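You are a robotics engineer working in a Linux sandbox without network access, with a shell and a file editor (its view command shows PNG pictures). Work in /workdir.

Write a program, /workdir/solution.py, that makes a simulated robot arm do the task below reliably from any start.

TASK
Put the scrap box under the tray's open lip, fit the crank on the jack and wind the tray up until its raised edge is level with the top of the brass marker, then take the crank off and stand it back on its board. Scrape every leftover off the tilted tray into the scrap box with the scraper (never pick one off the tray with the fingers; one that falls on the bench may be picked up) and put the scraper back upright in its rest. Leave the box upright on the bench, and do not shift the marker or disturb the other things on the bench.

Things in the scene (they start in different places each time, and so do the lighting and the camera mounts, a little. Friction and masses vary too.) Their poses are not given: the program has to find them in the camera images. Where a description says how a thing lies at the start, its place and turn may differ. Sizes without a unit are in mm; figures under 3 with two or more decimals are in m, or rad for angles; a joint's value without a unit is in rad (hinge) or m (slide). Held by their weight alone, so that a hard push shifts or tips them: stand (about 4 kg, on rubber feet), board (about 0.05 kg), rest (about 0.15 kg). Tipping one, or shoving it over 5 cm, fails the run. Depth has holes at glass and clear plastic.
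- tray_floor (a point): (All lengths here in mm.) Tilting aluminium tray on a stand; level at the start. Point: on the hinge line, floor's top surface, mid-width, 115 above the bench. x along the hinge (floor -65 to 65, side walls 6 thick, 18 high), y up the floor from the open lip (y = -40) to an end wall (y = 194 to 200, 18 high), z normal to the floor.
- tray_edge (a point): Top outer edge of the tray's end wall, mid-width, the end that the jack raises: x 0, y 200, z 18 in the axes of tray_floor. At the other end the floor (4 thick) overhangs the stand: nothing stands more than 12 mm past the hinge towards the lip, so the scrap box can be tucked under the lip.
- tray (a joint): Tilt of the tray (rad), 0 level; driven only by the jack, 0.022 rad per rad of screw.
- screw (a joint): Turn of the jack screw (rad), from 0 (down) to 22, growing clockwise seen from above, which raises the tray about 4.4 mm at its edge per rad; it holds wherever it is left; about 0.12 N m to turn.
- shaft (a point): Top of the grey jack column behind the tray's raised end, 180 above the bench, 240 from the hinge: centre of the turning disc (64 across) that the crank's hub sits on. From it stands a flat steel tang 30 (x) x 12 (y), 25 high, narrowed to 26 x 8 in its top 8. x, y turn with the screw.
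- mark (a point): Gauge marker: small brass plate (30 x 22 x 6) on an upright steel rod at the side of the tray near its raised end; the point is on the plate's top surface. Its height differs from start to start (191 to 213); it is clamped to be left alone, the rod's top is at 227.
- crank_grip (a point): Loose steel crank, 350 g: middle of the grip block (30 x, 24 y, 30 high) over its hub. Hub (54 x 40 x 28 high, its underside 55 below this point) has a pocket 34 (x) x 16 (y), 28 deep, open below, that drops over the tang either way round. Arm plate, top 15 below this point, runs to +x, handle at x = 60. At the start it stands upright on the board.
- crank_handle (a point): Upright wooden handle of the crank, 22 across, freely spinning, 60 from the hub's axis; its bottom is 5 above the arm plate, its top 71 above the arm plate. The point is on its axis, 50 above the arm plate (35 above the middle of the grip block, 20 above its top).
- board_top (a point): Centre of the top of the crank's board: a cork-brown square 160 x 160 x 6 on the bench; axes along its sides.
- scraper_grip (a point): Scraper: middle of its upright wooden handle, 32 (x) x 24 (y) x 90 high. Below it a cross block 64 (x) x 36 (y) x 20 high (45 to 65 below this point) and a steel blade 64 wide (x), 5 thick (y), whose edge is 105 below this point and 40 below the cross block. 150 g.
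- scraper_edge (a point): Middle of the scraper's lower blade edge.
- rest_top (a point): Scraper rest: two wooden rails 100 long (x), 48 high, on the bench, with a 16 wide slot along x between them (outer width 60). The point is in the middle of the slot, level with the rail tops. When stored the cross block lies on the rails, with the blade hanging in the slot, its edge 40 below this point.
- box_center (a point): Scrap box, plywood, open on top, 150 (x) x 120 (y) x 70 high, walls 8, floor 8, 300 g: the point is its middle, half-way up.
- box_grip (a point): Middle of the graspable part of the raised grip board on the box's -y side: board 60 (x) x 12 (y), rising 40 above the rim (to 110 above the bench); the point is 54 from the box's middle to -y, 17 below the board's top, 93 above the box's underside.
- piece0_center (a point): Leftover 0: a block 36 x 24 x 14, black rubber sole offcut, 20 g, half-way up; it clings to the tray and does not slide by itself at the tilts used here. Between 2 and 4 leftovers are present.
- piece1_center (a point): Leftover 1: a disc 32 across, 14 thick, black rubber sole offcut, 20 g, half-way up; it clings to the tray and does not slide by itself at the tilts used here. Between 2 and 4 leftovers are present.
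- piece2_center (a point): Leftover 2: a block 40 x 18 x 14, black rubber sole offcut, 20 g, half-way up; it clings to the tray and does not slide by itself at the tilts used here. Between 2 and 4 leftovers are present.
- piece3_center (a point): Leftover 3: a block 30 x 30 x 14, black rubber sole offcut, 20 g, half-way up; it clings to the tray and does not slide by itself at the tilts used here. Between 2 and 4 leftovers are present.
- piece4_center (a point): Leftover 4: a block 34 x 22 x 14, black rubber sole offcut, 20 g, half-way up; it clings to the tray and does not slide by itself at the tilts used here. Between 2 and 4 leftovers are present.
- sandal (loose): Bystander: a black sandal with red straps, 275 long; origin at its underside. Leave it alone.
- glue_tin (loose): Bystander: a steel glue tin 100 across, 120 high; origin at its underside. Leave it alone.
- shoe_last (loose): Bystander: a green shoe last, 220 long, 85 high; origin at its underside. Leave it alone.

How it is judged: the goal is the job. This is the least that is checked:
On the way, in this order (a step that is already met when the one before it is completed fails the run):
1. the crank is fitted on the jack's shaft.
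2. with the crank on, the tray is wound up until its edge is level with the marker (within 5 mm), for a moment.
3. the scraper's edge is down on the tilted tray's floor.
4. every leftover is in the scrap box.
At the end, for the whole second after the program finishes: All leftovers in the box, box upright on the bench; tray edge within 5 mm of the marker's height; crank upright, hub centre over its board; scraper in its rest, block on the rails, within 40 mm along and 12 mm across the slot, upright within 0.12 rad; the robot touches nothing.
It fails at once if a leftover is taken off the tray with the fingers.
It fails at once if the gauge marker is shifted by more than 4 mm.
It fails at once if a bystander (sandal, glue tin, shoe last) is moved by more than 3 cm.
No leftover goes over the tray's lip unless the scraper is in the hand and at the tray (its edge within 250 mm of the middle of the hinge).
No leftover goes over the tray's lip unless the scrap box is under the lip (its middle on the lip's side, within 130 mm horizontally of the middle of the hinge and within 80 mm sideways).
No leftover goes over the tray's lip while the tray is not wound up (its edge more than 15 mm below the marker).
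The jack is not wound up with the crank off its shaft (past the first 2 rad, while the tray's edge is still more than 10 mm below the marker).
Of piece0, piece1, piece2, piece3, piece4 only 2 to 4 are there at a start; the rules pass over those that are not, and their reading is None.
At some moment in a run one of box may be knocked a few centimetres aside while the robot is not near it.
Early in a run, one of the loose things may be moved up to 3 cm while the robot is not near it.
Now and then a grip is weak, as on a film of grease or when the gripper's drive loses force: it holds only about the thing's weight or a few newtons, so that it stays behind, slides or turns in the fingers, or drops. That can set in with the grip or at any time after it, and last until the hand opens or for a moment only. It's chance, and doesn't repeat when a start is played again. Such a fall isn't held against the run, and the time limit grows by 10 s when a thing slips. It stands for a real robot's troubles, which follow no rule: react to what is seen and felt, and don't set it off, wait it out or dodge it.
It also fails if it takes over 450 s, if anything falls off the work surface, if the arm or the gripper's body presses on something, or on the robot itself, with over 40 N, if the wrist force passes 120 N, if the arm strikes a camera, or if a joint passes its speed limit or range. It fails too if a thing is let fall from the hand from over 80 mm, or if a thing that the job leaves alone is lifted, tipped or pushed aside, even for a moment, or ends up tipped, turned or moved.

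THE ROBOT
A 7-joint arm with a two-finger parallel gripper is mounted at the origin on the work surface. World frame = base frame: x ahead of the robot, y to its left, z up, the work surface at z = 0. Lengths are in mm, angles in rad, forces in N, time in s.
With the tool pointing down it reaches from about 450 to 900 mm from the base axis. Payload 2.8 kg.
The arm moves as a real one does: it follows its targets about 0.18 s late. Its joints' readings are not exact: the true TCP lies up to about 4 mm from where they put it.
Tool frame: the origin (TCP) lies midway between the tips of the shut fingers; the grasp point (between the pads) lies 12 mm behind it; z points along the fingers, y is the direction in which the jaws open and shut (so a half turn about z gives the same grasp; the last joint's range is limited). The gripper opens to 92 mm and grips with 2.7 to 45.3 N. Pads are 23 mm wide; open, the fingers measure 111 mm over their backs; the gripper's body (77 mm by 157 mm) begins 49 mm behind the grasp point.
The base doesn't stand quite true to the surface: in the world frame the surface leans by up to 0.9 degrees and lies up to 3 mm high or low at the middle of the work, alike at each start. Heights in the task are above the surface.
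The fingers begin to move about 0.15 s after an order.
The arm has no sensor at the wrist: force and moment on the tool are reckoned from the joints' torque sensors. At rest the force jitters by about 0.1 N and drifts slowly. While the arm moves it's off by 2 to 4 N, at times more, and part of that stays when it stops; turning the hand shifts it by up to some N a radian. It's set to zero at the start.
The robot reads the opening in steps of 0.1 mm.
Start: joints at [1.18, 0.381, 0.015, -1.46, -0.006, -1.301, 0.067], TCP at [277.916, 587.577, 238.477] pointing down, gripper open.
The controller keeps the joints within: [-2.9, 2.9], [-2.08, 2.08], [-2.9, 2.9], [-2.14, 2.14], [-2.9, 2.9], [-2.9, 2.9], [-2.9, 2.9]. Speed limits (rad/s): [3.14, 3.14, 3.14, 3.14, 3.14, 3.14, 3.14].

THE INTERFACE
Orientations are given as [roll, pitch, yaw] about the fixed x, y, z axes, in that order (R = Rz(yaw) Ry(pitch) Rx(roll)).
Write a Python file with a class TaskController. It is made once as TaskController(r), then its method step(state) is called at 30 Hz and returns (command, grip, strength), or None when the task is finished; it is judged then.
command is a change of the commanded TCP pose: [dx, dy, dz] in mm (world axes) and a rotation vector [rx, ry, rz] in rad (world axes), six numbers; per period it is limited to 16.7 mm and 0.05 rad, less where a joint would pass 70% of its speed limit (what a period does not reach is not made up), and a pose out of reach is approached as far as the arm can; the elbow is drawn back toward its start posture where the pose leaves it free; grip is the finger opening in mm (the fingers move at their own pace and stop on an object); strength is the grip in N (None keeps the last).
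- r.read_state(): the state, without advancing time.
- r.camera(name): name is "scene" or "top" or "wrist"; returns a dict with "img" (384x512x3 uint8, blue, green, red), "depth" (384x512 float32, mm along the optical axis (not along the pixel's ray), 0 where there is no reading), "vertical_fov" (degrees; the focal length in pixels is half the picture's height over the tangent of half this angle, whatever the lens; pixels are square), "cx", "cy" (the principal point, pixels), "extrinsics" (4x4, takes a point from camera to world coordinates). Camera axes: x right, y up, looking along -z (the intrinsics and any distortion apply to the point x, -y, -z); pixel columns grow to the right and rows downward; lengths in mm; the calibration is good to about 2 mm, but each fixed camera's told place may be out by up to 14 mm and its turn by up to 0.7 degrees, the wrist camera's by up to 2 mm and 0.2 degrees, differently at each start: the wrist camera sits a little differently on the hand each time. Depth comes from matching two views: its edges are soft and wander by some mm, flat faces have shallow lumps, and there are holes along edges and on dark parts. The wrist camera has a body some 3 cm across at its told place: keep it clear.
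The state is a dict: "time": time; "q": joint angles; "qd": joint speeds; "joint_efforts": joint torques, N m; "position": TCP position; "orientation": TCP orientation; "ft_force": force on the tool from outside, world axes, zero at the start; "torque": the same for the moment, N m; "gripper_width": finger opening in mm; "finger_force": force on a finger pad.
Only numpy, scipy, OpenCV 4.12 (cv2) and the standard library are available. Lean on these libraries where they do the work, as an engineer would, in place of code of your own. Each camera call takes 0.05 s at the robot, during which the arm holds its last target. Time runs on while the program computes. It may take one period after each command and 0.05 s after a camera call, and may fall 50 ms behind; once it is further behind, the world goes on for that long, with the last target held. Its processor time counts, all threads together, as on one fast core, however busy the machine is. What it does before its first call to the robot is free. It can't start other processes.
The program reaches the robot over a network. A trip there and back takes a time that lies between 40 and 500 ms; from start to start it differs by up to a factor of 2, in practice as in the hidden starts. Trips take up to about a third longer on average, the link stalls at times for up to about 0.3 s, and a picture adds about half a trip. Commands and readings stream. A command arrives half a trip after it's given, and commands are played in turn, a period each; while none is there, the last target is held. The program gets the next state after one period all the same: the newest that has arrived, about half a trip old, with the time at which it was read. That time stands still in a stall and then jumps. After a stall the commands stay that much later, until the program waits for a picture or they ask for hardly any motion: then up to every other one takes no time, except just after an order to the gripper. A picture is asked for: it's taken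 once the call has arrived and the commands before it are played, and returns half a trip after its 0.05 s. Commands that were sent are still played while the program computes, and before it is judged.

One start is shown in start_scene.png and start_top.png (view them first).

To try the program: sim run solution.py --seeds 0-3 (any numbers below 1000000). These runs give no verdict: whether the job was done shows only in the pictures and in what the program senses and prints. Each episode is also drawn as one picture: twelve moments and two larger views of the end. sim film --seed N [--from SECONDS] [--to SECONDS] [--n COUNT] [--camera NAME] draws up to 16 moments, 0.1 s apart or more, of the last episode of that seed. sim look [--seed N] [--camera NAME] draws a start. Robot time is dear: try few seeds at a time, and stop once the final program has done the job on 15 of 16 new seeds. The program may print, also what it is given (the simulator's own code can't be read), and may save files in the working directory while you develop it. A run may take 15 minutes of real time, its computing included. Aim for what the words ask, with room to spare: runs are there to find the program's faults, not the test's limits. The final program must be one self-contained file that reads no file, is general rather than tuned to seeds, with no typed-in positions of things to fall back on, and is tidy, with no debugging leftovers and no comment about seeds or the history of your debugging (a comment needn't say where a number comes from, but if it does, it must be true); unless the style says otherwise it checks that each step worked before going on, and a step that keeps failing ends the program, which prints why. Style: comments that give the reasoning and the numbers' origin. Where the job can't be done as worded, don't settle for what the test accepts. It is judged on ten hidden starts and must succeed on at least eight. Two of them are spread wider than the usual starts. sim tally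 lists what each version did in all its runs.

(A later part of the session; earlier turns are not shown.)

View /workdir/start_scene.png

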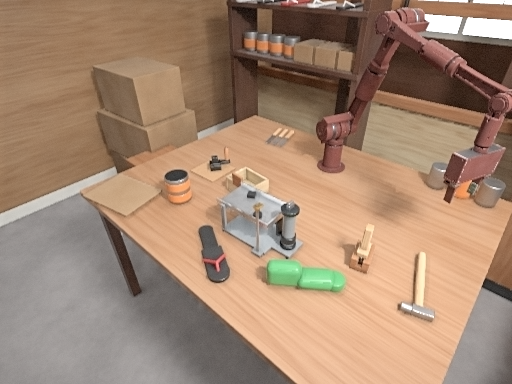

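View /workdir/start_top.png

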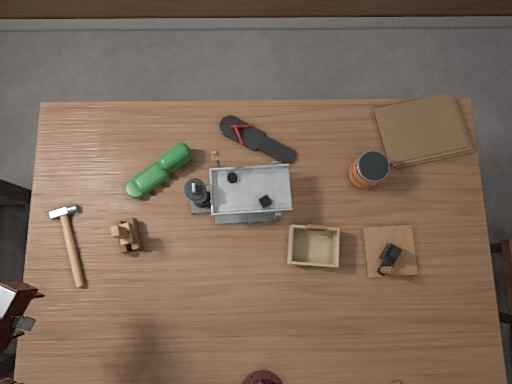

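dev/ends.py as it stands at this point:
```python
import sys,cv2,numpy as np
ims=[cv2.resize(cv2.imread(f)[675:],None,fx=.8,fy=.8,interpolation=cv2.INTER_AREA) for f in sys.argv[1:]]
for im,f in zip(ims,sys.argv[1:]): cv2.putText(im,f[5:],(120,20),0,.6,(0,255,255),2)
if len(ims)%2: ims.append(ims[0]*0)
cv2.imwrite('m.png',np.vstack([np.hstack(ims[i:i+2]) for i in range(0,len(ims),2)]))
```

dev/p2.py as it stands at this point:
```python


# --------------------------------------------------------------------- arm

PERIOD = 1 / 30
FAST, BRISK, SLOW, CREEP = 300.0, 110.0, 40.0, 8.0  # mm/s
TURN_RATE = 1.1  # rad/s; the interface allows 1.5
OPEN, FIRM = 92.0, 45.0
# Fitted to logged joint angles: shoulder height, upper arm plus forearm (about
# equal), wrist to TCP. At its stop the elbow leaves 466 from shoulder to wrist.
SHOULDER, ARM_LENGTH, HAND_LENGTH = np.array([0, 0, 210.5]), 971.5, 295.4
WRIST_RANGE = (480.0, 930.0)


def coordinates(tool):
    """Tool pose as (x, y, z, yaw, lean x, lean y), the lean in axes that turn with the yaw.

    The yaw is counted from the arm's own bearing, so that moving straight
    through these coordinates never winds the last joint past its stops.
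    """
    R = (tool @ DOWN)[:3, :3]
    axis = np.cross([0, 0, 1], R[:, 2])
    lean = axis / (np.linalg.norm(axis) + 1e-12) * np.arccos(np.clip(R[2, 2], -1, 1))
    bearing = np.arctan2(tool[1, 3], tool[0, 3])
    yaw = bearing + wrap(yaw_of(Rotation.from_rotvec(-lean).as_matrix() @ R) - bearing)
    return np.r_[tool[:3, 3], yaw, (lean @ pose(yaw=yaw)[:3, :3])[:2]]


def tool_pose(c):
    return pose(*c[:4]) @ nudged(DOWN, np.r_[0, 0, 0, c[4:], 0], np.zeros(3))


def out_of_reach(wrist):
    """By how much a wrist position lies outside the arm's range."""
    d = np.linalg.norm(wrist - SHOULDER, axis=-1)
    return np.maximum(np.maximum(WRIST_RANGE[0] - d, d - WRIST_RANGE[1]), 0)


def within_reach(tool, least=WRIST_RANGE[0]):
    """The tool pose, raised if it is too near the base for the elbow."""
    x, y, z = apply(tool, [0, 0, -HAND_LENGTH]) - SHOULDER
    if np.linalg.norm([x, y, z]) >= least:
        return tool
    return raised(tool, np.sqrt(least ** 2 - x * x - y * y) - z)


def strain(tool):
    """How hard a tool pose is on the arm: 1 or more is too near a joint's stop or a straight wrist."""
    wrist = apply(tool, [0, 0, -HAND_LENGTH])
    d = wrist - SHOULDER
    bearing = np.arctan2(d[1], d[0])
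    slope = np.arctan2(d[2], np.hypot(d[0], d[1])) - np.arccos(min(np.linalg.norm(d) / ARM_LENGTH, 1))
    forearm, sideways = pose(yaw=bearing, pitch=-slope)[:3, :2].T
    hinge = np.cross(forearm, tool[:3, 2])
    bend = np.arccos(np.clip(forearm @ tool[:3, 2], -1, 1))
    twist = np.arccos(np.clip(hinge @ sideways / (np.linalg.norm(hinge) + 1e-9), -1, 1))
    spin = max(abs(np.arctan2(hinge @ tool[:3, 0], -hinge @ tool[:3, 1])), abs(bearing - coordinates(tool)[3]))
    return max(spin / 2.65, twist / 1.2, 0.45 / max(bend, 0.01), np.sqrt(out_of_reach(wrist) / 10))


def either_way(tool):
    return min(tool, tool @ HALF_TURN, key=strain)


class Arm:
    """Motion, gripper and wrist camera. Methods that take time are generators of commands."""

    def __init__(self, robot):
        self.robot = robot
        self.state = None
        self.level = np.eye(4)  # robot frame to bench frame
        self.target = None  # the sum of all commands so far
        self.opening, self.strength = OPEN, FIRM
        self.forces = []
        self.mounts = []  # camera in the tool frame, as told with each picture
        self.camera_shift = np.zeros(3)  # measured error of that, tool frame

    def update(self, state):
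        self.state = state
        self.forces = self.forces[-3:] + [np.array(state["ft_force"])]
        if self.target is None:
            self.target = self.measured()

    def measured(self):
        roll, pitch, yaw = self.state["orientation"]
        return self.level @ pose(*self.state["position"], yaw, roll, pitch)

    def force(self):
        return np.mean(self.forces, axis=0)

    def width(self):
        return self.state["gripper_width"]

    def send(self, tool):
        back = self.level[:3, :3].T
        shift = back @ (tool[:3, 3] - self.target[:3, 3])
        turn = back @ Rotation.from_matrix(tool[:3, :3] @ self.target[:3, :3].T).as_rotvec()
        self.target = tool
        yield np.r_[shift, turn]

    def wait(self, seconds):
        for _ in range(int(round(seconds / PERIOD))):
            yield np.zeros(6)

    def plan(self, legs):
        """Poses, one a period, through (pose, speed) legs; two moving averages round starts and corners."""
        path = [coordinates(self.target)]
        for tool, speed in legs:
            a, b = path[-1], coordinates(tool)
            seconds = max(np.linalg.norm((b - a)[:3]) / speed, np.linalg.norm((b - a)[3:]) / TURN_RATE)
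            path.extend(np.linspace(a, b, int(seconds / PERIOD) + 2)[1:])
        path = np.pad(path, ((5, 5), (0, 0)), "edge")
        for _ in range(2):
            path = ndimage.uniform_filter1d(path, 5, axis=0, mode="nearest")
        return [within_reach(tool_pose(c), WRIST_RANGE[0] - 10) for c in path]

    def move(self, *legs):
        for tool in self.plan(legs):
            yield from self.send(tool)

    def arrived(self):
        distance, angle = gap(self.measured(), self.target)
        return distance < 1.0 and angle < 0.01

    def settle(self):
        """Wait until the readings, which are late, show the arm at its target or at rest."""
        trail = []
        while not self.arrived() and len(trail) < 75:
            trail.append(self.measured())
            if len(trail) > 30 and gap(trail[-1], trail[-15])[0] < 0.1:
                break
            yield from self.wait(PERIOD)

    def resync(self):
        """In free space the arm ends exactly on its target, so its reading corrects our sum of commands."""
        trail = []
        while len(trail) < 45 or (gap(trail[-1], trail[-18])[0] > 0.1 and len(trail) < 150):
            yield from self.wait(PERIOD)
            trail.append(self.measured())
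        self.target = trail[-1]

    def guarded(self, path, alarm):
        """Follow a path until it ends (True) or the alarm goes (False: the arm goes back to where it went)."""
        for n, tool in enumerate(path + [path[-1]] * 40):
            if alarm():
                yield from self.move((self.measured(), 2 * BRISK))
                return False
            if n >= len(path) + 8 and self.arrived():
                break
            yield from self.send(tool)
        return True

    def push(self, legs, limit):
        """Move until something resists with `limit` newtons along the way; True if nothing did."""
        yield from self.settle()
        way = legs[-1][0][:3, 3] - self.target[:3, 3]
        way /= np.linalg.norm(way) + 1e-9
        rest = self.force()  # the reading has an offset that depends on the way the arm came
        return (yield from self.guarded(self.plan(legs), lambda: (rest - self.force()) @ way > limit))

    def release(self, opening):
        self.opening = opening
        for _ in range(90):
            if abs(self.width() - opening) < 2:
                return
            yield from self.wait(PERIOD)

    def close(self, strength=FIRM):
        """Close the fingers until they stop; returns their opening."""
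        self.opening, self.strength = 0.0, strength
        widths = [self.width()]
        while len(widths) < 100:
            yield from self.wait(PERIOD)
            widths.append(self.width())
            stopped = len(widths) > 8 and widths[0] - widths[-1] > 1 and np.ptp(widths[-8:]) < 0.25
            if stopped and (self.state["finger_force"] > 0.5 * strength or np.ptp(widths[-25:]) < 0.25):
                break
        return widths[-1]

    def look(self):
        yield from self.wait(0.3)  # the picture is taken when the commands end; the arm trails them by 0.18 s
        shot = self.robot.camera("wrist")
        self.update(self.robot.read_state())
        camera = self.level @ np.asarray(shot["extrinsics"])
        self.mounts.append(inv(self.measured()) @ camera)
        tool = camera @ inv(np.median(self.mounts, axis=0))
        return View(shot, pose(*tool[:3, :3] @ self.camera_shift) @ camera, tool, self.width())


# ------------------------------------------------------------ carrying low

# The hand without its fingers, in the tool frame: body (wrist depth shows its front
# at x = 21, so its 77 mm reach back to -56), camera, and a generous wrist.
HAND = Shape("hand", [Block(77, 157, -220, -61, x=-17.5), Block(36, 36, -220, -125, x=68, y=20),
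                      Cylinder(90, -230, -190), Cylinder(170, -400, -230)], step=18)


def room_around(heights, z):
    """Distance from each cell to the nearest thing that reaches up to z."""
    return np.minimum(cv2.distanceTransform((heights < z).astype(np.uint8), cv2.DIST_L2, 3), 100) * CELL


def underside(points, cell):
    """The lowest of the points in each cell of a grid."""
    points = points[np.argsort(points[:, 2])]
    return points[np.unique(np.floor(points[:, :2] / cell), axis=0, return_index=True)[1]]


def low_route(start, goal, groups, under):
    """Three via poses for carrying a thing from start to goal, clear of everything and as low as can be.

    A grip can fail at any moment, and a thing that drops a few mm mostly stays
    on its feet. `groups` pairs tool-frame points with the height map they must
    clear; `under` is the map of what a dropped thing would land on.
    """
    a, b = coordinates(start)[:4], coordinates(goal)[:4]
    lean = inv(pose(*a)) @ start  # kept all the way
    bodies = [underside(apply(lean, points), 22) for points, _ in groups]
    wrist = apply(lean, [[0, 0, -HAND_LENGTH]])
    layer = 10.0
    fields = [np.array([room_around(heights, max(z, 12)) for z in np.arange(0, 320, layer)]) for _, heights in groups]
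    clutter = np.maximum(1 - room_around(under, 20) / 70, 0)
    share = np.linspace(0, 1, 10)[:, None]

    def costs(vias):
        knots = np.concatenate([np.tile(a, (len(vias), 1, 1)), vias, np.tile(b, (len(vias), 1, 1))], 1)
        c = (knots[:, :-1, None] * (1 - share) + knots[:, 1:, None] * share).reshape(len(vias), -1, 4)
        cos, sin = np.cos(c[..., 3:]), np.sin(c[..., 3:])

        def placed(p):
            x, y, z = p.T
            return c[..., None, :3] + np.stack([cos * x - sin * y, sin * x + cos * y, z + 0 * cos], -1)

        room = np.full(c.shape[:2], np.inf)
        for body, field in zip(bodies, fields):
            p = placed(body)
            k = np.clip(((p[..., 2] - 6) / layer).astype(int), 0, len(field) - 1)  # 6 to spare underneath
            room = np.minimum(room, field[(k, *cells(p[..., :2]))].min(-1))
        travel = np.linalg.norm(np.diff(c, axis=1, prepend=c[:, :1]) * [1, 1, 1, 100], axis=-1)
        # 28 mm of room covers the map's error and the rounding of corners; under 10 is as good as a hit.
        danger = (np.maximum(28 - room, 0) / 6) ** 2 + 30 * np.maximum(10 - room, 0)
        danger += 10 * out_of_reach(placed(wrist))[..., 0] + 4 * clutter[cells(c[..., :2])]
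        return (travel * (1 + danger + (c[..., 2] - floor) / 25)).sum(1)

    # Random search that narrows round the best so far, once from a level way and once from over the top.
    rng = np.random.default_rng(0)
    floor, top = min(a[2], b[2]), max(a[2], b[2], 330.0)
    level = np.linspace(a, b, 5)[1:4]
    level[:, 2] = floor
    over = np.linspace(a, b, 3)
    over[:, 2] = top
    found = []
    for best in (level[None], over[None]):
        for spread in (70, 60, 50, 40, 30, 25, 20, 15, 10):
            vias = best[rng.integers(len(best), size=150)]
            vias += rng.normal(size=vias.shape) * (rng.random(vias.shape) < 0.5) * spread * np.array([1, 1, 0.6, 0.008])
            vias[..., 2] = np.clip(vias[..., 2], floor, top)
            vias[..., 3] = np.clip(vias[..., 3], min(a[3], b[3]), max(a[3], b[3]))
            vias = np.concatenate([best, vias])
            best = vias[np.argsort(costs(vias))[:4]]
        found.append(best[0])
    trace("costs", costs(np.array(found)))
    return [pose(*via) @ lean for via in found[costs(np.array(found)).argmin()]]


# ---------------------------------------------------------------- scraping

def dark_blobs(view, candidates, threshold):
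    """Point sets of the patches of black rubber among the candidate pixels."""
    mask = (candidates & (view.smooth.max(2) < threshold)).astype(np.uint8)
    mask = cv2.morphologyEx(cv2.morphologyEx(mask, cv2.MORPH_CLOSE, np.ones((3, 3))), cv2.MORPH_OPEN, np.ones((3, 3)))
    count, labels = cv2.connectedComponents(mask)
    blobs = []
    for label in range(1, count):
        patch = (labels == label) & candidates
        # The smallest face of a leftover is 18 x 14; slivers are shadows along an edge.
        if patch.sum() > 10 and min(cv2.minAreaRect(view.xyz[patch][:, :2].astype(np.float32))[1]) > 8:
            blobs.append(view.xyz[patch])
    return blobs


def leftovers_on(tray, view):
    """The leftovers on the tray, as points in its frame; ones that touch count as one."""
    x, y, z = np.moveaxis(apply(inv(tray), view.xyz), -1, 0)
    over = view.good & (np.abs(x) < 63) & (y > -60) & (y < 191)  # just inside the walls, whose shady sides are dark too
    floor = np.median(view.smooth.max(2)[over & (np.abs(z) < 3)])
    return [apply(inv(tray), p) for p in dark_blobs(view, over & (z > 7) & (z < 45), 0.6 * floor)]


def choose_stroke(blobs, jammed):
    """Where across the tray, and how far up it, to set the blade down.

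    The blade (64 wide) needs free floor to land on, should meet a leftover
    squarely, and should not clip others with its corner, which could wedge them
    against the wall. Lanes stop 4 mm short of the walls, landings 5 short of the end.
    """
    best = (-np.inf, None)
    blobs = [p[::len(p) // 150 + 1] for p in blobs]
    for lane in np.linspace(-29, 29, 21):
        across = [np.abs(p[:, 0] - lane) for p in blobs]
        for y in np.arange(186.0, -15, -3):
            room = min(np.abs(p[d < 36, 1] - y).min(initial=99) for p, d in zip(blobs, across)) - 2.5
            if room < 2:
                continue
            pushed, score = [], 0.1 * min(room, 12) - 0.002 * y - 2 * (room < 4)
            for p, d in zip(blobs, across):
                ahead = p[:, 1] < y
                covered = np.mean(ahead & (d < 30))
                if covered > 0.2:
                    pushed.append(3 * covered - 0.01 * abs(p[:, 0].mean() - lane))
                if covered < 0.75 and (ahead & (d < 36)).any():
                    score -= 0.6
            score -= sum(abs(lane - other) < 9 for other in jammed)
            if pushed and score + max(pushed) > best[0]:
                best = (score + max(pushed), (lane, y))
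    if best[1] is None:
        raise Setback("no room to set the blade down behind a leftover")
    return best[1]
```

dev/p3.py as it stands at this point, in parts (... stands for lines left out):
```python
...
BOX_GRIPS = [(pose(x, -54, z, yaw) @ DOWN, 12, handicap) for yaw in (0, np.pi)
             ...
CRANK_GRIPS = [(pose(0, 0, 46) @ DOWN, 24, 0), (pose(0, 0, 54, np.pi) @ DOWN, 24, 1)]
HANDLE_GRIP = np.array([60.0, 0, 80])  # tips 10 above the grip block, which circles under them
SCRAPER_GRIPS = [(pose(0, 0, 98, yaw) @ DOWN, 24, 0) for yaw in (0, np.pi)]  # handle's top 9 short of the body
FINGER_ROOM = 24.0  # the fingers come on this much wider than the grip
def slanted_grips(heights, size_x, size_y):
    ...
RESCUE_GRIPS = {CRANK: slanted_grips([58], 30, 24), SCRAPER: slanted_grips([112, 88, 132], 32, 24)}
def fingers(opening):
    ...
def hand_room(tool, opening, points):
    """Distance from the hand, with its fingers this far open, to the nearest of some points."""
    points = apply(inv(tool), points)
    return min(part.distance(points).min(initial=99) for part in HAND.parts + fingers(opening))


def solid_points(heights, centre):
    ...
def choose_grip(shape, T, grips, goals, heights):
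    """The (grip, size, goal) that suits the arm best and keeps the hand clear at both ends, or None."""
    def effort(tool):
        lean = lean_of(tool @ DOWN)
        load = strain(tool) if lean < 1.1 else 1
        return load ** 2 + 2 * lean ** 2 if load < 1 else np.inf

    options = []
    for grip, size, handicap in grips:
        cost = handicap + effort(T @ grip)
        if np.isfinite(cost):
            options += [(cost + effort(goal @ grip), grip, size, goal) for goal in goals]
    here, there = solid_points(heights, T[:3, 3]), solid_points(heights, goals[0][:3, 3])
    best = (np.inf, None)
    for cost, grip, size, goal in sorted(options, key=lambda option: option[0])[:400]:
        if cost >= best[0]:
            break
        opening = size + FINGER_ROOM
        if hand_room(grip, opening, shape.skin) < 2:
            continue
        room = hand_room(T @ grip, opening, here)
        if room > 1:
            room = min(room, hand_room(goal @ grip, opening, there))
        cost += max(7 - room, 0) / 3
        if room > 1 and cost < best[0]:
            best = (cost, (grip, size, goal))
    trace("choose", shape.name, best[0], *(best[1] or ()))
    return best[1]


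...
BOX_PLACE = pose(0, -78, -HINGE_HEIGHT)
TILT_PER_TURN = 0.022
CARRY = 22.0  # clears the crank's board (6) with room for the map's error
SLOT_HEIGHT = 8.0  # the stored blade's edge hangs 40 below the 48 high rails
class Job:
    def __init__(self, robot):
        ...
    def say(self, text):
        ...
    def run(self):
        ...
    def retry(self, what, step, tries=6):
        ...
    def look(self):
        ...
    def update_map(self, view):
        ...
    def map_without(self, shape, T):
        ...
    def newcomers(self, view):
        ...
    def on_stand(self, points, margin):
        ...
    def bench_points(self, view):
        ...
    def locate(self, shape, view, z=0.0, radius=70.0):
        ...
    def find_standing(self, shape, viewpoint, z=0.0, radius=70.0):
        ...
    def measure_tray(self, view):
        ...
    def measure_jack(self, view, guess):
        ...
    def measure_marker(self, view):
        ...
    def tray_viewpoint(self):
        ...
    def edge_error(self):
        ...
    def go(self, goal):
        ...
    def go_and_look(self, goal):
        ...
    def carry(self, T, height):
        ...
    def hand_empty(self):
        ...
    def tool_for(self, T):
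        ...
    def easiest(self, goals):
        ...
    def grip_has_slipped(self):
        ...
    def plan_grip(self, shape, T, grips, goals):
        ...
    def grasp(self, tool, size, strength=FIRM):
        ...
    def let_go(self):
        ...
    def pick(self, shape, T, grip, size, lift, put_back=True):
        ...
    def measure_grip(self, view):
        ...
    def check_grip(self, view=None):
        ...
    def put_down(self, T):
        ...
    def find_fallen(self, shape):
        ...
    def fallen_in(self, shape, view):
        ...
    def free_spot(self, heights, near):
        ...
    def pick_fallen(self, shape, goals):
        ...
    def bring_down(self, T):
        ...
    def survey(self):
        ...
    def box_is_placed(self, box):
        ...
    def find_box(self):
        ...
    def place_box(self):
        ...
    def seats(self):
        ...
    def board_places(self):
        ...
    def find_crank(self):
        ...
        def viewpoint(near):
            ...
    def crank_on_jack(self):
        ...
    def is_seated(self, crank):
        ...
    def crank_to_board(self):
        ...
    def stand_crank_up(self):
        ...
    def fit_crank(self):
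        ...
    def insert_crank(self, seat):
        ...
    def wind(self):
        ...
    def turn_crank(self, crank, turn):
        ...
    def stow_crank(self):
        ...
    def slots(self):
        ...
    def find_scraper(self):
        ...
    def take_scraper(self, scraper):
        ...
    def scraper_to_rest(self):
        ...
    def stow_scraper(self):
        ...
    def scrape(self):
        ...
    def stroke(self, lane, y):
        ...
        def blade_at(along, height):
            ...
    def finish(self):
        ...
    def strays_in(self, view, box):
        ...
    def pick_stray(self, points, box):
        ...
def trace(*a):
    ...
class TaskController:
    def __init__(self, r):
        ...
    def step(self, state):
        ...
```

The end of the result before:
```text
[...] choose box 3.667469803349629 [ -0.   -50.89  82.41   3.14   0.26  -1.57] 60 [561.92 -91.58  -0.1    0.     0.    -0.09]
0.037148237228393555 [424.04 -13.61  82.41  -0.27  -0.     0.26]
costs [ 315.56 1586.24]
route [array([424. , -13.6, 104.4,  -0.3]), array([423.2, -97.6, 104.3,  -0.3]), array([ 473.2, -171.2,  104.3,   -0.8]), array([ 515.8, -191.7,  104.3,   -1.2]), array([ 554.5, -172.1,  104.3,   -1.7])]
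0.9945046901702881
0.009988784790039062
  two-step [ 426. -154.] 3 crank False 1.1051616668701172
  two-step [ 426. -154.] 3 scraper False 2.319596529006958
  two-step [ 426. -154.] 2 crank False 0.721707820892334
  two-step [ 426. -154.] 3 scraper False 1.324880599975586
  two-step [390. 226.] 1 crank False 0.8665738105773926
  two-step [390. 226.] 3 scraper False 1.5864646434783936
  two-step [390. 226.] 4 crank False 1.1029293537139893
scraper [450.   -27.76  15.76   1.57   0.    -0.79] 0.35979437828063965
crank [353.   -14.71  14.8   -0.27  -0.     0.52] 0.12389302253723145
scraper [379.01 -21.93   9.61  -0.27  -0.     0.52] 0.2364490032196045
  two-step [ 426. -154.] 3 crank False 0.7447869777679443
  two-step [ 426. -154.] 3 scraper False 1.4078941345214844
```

```bash
cd /workdir; python3 - <<'E'
s=open('dev/p2.py').read()
s=s.replace('''                      Cylinder(90, -230, -190), Cylinder(170, -400, -230)], step=18)''','''                      Cylinder(80, -340, -190)], step=18)
WRIST_JOINT = Cylinder(200, -55, 100)  # room kept round the wrist's centre; its housing sticks out level, to one side''').replace("camera, and a generous wrist.","camera, and the link to the wrist.")
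open('dev/p2.py','w').write(s)
s=open('dev/p3.py').read()
s=s.replace('''    points = apply(inv(tool), points)
    return min(part.distance(points).min(initial=99) for part in HAND.parts + fingers(opening))''','''    local = apply(inv(tool), points)
    return min(WRIST_JOINT.distance(points - apply(tool, [0, 0, -HAND_LENGTH])).min(initial=99),
               *[part.distance(local).min(initial=99) for part in HAND.parts + fingers(opening)])''')
s=s.replace("[:400]","[:900]")
s=s.replace('''        cost = handicap + effort(T @ grip)
        if np.isfinite(cost):
            options += [(cost + effort(goal @ grip), grip, size, goal) for goal in goals]
    here, there = solid_points(heights, T[:3, 3]), solid_points(heights, goals[0][:3, 3])
    best = (np.inf, None)
    for cost, grip, size, goal in sorted(options, key=lambda option: option[0])[:900]:
        if cost >= best[0]:
            break
        opening = size + FINGER_ROOM
        if hand_room(grip, opening, shape.skin) < 2:
            continue
        room = hand_room(T @ grip, opening, here)
        if room > 1:
            room = min(room, hand_room(goal @ grip, opening, there))
        cost += max(7 - room, 0) / 3
        if room > 1 and cost < best[0]:
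            best = (cost, (grip, size, goal))
''','''        cost = handicap + effort(T @ grip)
        if np.isfinite(cost):
            options += [(cost + effort(goal @ grip), n, goal) for goal in goals]
    here = np.vstack([solid_points(heights, T[:3, 3]), apply(T, shape.skin)])
    there = solid_points(heights, goals[0][:3, 3])
    rooms, best = {}, (np.inf, None)
    for cost, n, goal in sorted(options, key=lambda option: option[0]):
        if cost >= best[0]:
            break
        grip, size, _ = grips[n]
        if n not in rooms:
            rooms[n] = hand_room(T @ grip, size + FINGER_ROOM, here)
        room = min(rooms[n], hand_room(goal @ grip, size + FINGER_ROOM, there)) if rooms[n] > 1.5 else 0
        cost += max(6 - room, 0) / 3
        if room > 1.5 and cost < best[0]:
            best = (cost, (grip, size, goal))
''').replace("    for grip, size, handicap in grips:\n        cost = handicap","    for n, (grip, _, handicap) in enumerate(grips):\n        cost = handicap")
open('dev/p3.py','w').write(s)
E
OMP_NUM_THREADS=1 OPENBLAS_NUM_THREADS=1 python3 dev/t5.py | tail -24; rm data/*.pkl
cat > dev/mk.sh <<'E'
mk(){ (echo "SC=$2"; cat dev/inj.py; echo "$3") > dev/sc$1.py; cat dev/p1.py dev/p2.py dev/p3.py dev/hook.py dev/sc$1.py > dev/run$1.py; }
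E
. dev/mk.sh
mk 1 "[('blobs:scraper',2,0.0,'drop')]"
mk 2 "[('route:crank',1,1.8,'drop')]"
mk 3 "[('route:box',1,1.5,'drop'),('close',4,5,'drop'),('grip:scraper',1,1.0,'drop')]"
mk 4 "[]" "BOX_PLACE = pose(62, -78, -HINGE_HEIGHT)"
sim run dev/run1.py --seeds 10 > dev/o1.txt 2>&1 &
sim run dev/run2.py --seeds 7 > dev/o2.txt 2>&1 &
sim run dev/run3.py --seeds 11 > dev/o3.txt 2>&1 &
sim run dev/run4.py --seeds 9 > dev/o4.txt 2>&1 &
wait; cat dev/o[1-4].txt
```

```text
choose box 4.100615483912012 [ -0.   -48.93  83.12   3.14   0.44  -1.57] 60 [561.92 -91.58  -0.1    0.     0.    -0.09]
0.03171896934509277 [337.65  11.12  83.12   0.23  -0.     0.44]
costs [ 365.04 1743.1 ]
route [array([337.6,  11.1, 105.1,   0.2]), array([380.4, -54.4, 105. ,  -0.1]), array([ 446.2, -131.2,  105. ,   -0.6]), array([ 489.1, -173.9,  105. ,   -1. ]), array([ 554.7, -170.2,  105. ,   -1.7])]
0.8206195831298828
0.0077936649322509766
choose box 3.667469803349629 [ -0.   -50.89  82.41   3.14   0.26  -1.57] 60 [561.92 -91.58  -0.1    0.     0.    -0.09]
0.030672788619995117 [424.04 -13.61  82.41  -0.27  -0.     0.26]
costs [ 315.56 1586.24]
route [array([424. , -13.6, 104.4,  -0.3]), array([423.2, -97.6, 104.3,  -0.3]), array([ 473.2, -171.2,  104.3,   -0.8]), array([ 515.8, -191.7,  104.3,   -1.2]), array([ 554.5, -172.1,  104.3,   -1.7])]
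0.8649721145629883
0.007372856140136719
  two-step [ 426. -154.] 3 crank False 0.7383460998535156
  two-step [ 426. -154.] 3 scraper False 1.6197118759155273
  two-step [ 426. -154.] 2 crank False 0.519709587097168
  two-step [ 426. -154.] 3 scraper False 1.1879913806915283
  two-step [390. 226.] 1 crank False 0.603198766708374
  two-step [390. 226.] 3 scraper False 1.3115313053131104
  two-step [390. 226.] 4 crank False 0.732968807220459
scraper [450.   -27.76  15.76   1.57   0.    -0.79] 0.30530691146850586
crank [353.   -14.71  14.8   -0.27  -0.     0.52] 0.07602691650390625
scraper [379.01 -21.93   9.61  -0.27  -0.     0.52] 0.17577862739562988
  two-step [ 426. -154.] 3 crank False 0.5148670673370361
  two-step [ 426. -154.] 3 scraper False 1.0634701251983643
seed 10: ran (268.88 s, 12.38 s of it while the program computed)
  peaks (forces smoothed over 0.04 s; joint_speed as a share of its limit): {'wrist_N': 10.75, 'joint_speed': 0.41}
  printed:
    data 858e65c9
     15.0 s  3 leftovers on the tray
     15.0 s  done: survey the bench
     40.7 s  done: put the box under the lip
     61.1 s  done: fit the crank
     62.7 s  the tray's edge is -68.5 mm from the marker (201.1)
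     86.8 s  the tray's edge is -0.1 mm from the marker (201.1)
     86.8 s  done: wind the tray up
    106.9 s  done: put the crank back
    153.6 s  INJECT drop
    162.7 s  setback while trying to scrape the tray: the scraper was lost from the grip
    165.3 s  looking for the fallen scraper
    253.4 s  done: scrape the tray
    264.8 s  done: put the scraper back
    267.1 s  done: check tray, box and bench
    267.1 s  the job is done
seed 10 drawn, picture: /workdir/pics/film_14_10.png
1 run
seed 7: ran (75.13 s, 5.3 s of it while the program computed)
  peaks (forces smoothed over 0.04 s; joint_speed as a share of its limit): {'wrist_N': 12.55, 'joint_speed': 0.41}
  printed:
    data 001f91c5
     15.0 s  2 leftovers on the tray
     15.0 s  done: survey the bench
     43.4 s  done: put the box under the lip
     54.3 s  INJECT drop
     59.0 s  setback while trying to fit the crank: the crank was lost from the grip
     67.3 s  setback while trying to fit the crank: there is no way to get hold of the crank
     68.8 s  setback while trying to fit the crank: there is no way to get hold of the crank
     70.4 s  setback while trying to fit the crank: there is no way to get hold of the crank
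     71.9 s  setback while trying to fit the crank: there is no way to get hold of the crank
     73.5 s  setback while trying to fit the crank: there is no way to get hold of the crank
     73.5 s  giving up: could not fit the crank in 6 tries
seed 7 drawn, picture: /workdir/pics/film_13_7.png
1 run
seed 11: ran (185.14 s, 16.46 s of it while the program computed)
  peaks (forces smoothed over 0.04 s; joint_speed as a share of its limit): {'wrist_N': 7.64, 'joint_speed': 0.59}
  printed:
    data cc6ffff7
     14.2 s  4 leftovers on the tray
     14.2 s  done: survey the bench
     27.6 s  INJECT drop
     31.7 s  setback while trying to put the box under the lip: the box was lost from the grip
     53.5 s  done: put the box under the lip
     73.9 s  done: fit the crank
     75.3 s  the tray's edge is -61.0 mm from the marker (194.9)
     84.3 s  INJECT drop
     86.1 s  stopped winding: the handle slipped out or the crank sticks
     89.1 s  the tray's edge is -40.1 mm from the marker (195.1)
    105.8 s  the tray's edge is +0.8 mm from the marker (195.0)
    105.8 s  done: wind the tray up
    126.2 s  done: put the crank back
    139.2 s  INJECT drop
    142.3 s  setback while trying to scrape the tray: the scraper was lost from the grip
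    144.9 s  looking for the fallen scraper
    149.6 s  setback while trying to scrape the tray: there is no way to get hold of the scraper
    153.2 s  looking for the fallen scraper
    158.0 s  setback while trying to scrape the tray: there is no way to get hold of the scraper
    161.6 s  looking for the fallen scraper
    166.2 s  setback while trying to scrape the tray: there is no way to get hold of the scraper
    169.7 s  looking for the fallen scraper
    174.2 s  setback while trying to scrape the tray: there is no way to get hold of the scraper
    177.8 s  looking for the fallen scraper
    182.3 s  setback while trying to scrape the tray: there is no way to get hold of the scraper
    182.3 s  giving up: could not scrape the tray in 6 tries
seed 11 drawn, picture: /workdir/pics/film_11_11.png
1 run
seed 9: ran (195.26 s, 6.88 s of it while the program computed)
  peaks (forces smoothed over 0.04 s; joint_speed as a share of its limit): {'wrist_N': 14.16, 'joint_speed': 0.42}
  printed:
    data 30b30af7
     15.4 s  2 leftovers on the tray
     15.4 s  done: survey the bench
     42.0 s  done: put the box under the lip
     65.1 s  done: fit the crank
     66.8 s  the tray's edge is -74.2 mm from the marker (208.2)
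     92.8 s  the tray's edge is +0.2 mm from the marker (208.1)
     92.8 s  done: wind the tray up
    113.8 s  done: put the crank back
    176.7 s  done: scrape the tray
    189.9 s  done: put the scraper back
    193.5 s  a leftover lies beside the box
    193.5 s  giving up: a leftover lies where the fingers cannot get at it
seed 9 drawn, picture: /workdir/pics/film_12_9.png
1 run
```

```bash
cd /workdir; sed -n '/INJECT/,$p' data/858e65c9.txt | head -50 | cut -c1-170; echo; sed -n '/locate box/,$p' data/001f91c5.txt | head -30| cut -c1-220; grep -A9 "fallen scraper$" data/cc6ffff7.txt | head -12;  python3 dev/ends.py pics/film_14_10.png pics/film_13_7.png pics/film_11_11.png pics/film_12_9.png
```

View /workdir/m.png

```text
153.6 ** INJECT drop
158.7   #25 land -29.00 66.00 -4.00 [0.95 1.44 2.53]
162.7 ** setback while trying to scrape the tray: the scraper was lost from the grip
165.3   #27 locate scraper in its rest <434.6 -342.0 -2.5 | 0.000 0.000 0.012> 0.52
165.3   #27 rest  <430.8 -342.7 -2.4 | 0.000 0.000 0.030> 0.93
165.3   #27 scraper  <0.9 2.5 13.3 | 0.015 0.014 -0.003> 0.00
165.3 ** looking for the fallen scraper
169.6   #29 fallen scraper 4640.00 <240.6 -211.5 21.4 | 1.637 0.007 1.926> 0.83
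171.8   #30 fallen scraper 7216.00 <241.1 -213.2 20.7 | 1.637 -0.016 1.923> 0.86
171.8   #30 choose scraper inf
171.8   #30 choose scraper 4.78 <-0.0 -5.2 109.0 | -3.142 -1.047 -1.571> 32 <430.8 -342.7 5.6 | 0.000 0.000 -3.112>
171.8   #30 choose scraper inf
171.8   #30 choose scraper inf
171.8   #30 choose scraper inf
171.8   #30 choose scraper 4.82 <-0.0 -4.2 127.8 | 3.142 0.785 1.571> 32 <430.8 -342.7 5.6 | 0.000 0.000 -3.112>
171.8   #30 choose scraper 4.52 <-0.0 -4.2 107.8 | 3.142 -0.785 -1.571> 32 <430.8 -342.7 5.6 | 0.000 0.000 -3.112>
171.8   #30 choose scraper 4.44 <-0.0 -4.2 107.8 | 3.142 -0.785 -1.571> 32 <430.8 -342.7 5.6 | 0.000 0.000 -3.112>
171.8   #30 choose scraper 4.44 <-0.0 -4.2 107.8 | 3.142 -0.785 -1.571> 32 <430.8 -342.7 5.6 | 0.000 0.000 -3.112>
171.8   #30 choose scraper 1.80 <-0.0 -11.6 128.9 | -3.142 -1.309 -1.571> 32 <177.5 -405.8 22.3 | 1.637 -0.016 1.923>
177.5   #30 close 32.00 44.46 [ 0.41 -1.21  4.15]
179.4   #31 grip scraper <-0.0 -0.0 -0.5 | 0.015 0.000 -0.000> 0.91
181.8   #32 grip scraper <0.0 -2.3 0.3 | -0.003 -0.000 0.000> 0.89
189.1   #33 fallen scraper 8960.00 <230.7 -384.9 37.6 | 2.227 0.022 -1.255> 0.35
189.1   #33 fallen scraper 800.00 <15.3 -27.4 -42.2 | 0.048 -0.023 -0.079> 0.46
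191.5   #34 fallen scraper 5760.00 <-66.8 -368.9 7.7 | 1.727 -0.061 0.981> 0.12
191.5   #34 fallen scraper 800.00 <7.0 -44.7 53.3 | -3.132 0.021 0.188> 0.29
193.9   #35 fallen scraper 8800.00 <158.2 -407.1 21.4 | -1.636 0.006 -1.249> 0.39
193.9   #35 fallen scraper 896.00 <58.1 -5.7 -47.4 | -0.002 -0.011 1.404> 0.23
197.0   #36 fallen scraper 8496.00 <265.8 -361.5 26.0 | -1.754 0.007 2.171> 0.36
199.8   #37 fallen scraper 8480.00 <177.7 -401.4 20.2 | 1.635 -0.008 1.896> 0.78
199.8   #37 fallen scraper 736.00 <61.9 1.3 53.5 | -2.926 0.019 1.518> 0.40
202.7   #38 fallen scraper 7712.00 <176.8 -401.2 19.2 | -1.639 0.015 -1.251> 0.89
202.7   #38 choose scraper 4.78 <0.0 5.2 109.0 | 3.142 -1.047 1.571> 32 <430.8 -342.7 5.6 | 0.000 0.000 0.030>
208.5   #38 close 31.88 44.60 [0.18 0.55 0.82]
210.5   #39 grip scraper <-0.0 9.4 1.0 | 0.078 0.000 0.000> 0.98
215.0   #40 grip scraper <-0.0 10.5 0.6 | 0.090 0.000 0.000> 1.00
225.8   #41 locate scraper in its rest <431.3 -345.2 -2.5 | 0.000 0.000 0.022> 0.89
225.8   #41 rest  <430.8 -342.5 -2.4 | 0.000 0.000 0.028> 0.72
225.8   #41 scraper  <-1.1 -1.5 7.4 | 0.008 0.003 -0.052> 0.91
228.0   #42 locate box <591.8 -196.3 -1.8 | 0.000 0.000 -0.115> 0.91
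230.1   #43 locate scraper in its rest <431.1 -343.3 -2.7 | 0.000 0.000 0.050> 0.88
230.1   #43 rest  <431.1 -342.6 -2.6 | 0.000 0.000 0.036> 0.71
230.1   #43 scraper  <-1.2 -0.7 7.5 | 0.016 0.007 -0.076> 0.91
230.1   #43 choose scraper 0.42 <0.0 0.0 98.0 | 3.142 0.000 0.000> 24 <431.1 -342.6 5.4 | 0.000 0.000 0.036>
234.5   #43 close 24.25 43.52 [1.55 1.62 3.04]
236.7   #44 grip scraper <0.3 -0.0 -0.2 | -0.000 0.000 0.000> 1.00
239.4   #45 grip scraper <0.7 0.0 -0.4 | 0.000 -0.003 -0.000> 1.00
239.4   #45 tray  <601.0 -121.1 114.0 | 0.358 0.002 -0.116> 0.97
239.4   #45 blobs [([-39.,  33.,  13.])]
239.4   #45 locate box <590.7 -195.5 -0.6 | 0.000 0.000 -0.118> 0.84

 20.9   #5 locate box <332.8 46.1 0.1 | 0.000 0.000 1.548> 0.99
 22.7   #6 locate box <333.0 45.7 0.3 | 0.000 0.000 1.548> 0.99
 22.7   #6 choose box 3.67 <-0.0 -50.9 82.4 | 3.142 0.262 -1.571> 60 <562.3 -91.6 -0.0 | 0.000 0.000 -0.090>
 28.3   #6 close 59.75 45.00 [ 1.12 -3.34  0.65]
 29.9   #7 grip box <0.0 -0.5 -0.1 | -0.004 -0.000 0.000> 0.93
 29.9   #7 costs [ 371.92 1796.86]
 29.9   #7 route [([383.8,  44.6, 104.7,  -0. ]), ([404. , -45.1, 104.7,  -0.5]), ([414.6, -80.9, 104.7,  -0.5]), ([ 481.5, -184.6,  104.7,   -1.1]), ([ 555. , -172.1,  104.8,   -1.7])]
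 34.8   #8 grip box <0.0 -0.7 -0.3 | -0.011 -0.000 0.000> 0.93
 43.4   #9 locate box <562.4 -91.3 -0.4 | 0.000 0.000 -0.089> 0.97
 43.4 ** done: put the box under the lip
 46.1   #10 locate crank <405.8 -383.1 4.1 | 0.000 0.000 1.900> 0.96
 46.1   #10 board  <406.0 -386.0 0.0 | 0.000 0.000 0.131> 0.17
 46.1   #10 choose crank 2.05 <0.0 0.0 54.0 | 3.142 0.000 3.142> 24 <589.1 226.6 181.5 | 0.000 0.000 3.046>
 50.5   #10 close 23.75 44.84 [-1.82 -3.87  3.13]
 52.1   #11 grip crank <0.0 0.0 0.7 | 0.000 -0.012 -0.000> 1.00
 52.1   #11 costs [5260.43 5378.48]
 52.1   #11 route [([ 405.8, -383.1,   80.1,   -1.2]), ([ 458.8, -242.3,   80.1,   -0.9]), ([ 494.4, -177.8,  179.7,   -0.7]), ([551.7, -65.7, 193.3,  -0.5]), ([589.1, 226.6, 280.1,  -0.1])]
 54.3 ** INJECT drop
 59.0 ** setback while trying to fit the crank: the crank was lost from the grip
 61.3   #13 onjack  <6.0 6.5 -8.3 | 0.298 -0.787 -0.632> 0.00
 61.3   #13 jack  <589.6 225.6 181.2 | 0.000 0.000 2.973> 0.96
 63.9   #14 locate crank <563.6 -76.3 8.3 | 0.000 0.000 -2.500> 0.97
 67.3   #15 locate crank <565.1 -76.8 8.3 | 0.000 0.000 -2.505> 0.93
 67.3   #15 choose crank inf
 67.3 ** setback while trying to fit the crank: there is no way to get hold of the crank
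 68.8   #16 locate crank <564.9 -76.2 8.1 | 0.000 0.000 -2.507> 0.97
 68.8   #16 choose crank inf
 68.8 ** setback while trying to fit the crank: there is no way to get hold of the crank
 70.4   #17 locate crank <564.5 -76.4 8.1 | 0.000 0.000 -2.509> 0.93
 70.4   #17 choose crank inf
144.9 ** looking for the fallen scraper
147.4   #29 fallen scraper 8032.00 <447.8 -174.9 21.0 | -1.635 0.001 -0.370> 0.78
149.6   #30 fallen scraper 7088.00 <447.8 -174.8 20.7 | 1.637 -0.009 2.788> 0.95
149.6   #30 choose scraper inf
149.6   #30 choose scraper inf
149.6   #30 choose scraper inf
149.6   #30 choose scraper inf
149.6   #30 choose scraper inf
149.6   #30 choose scraper inf
149.6   #30 choose scraper inf
--
153.2 ** looking for the fallen scraper
```

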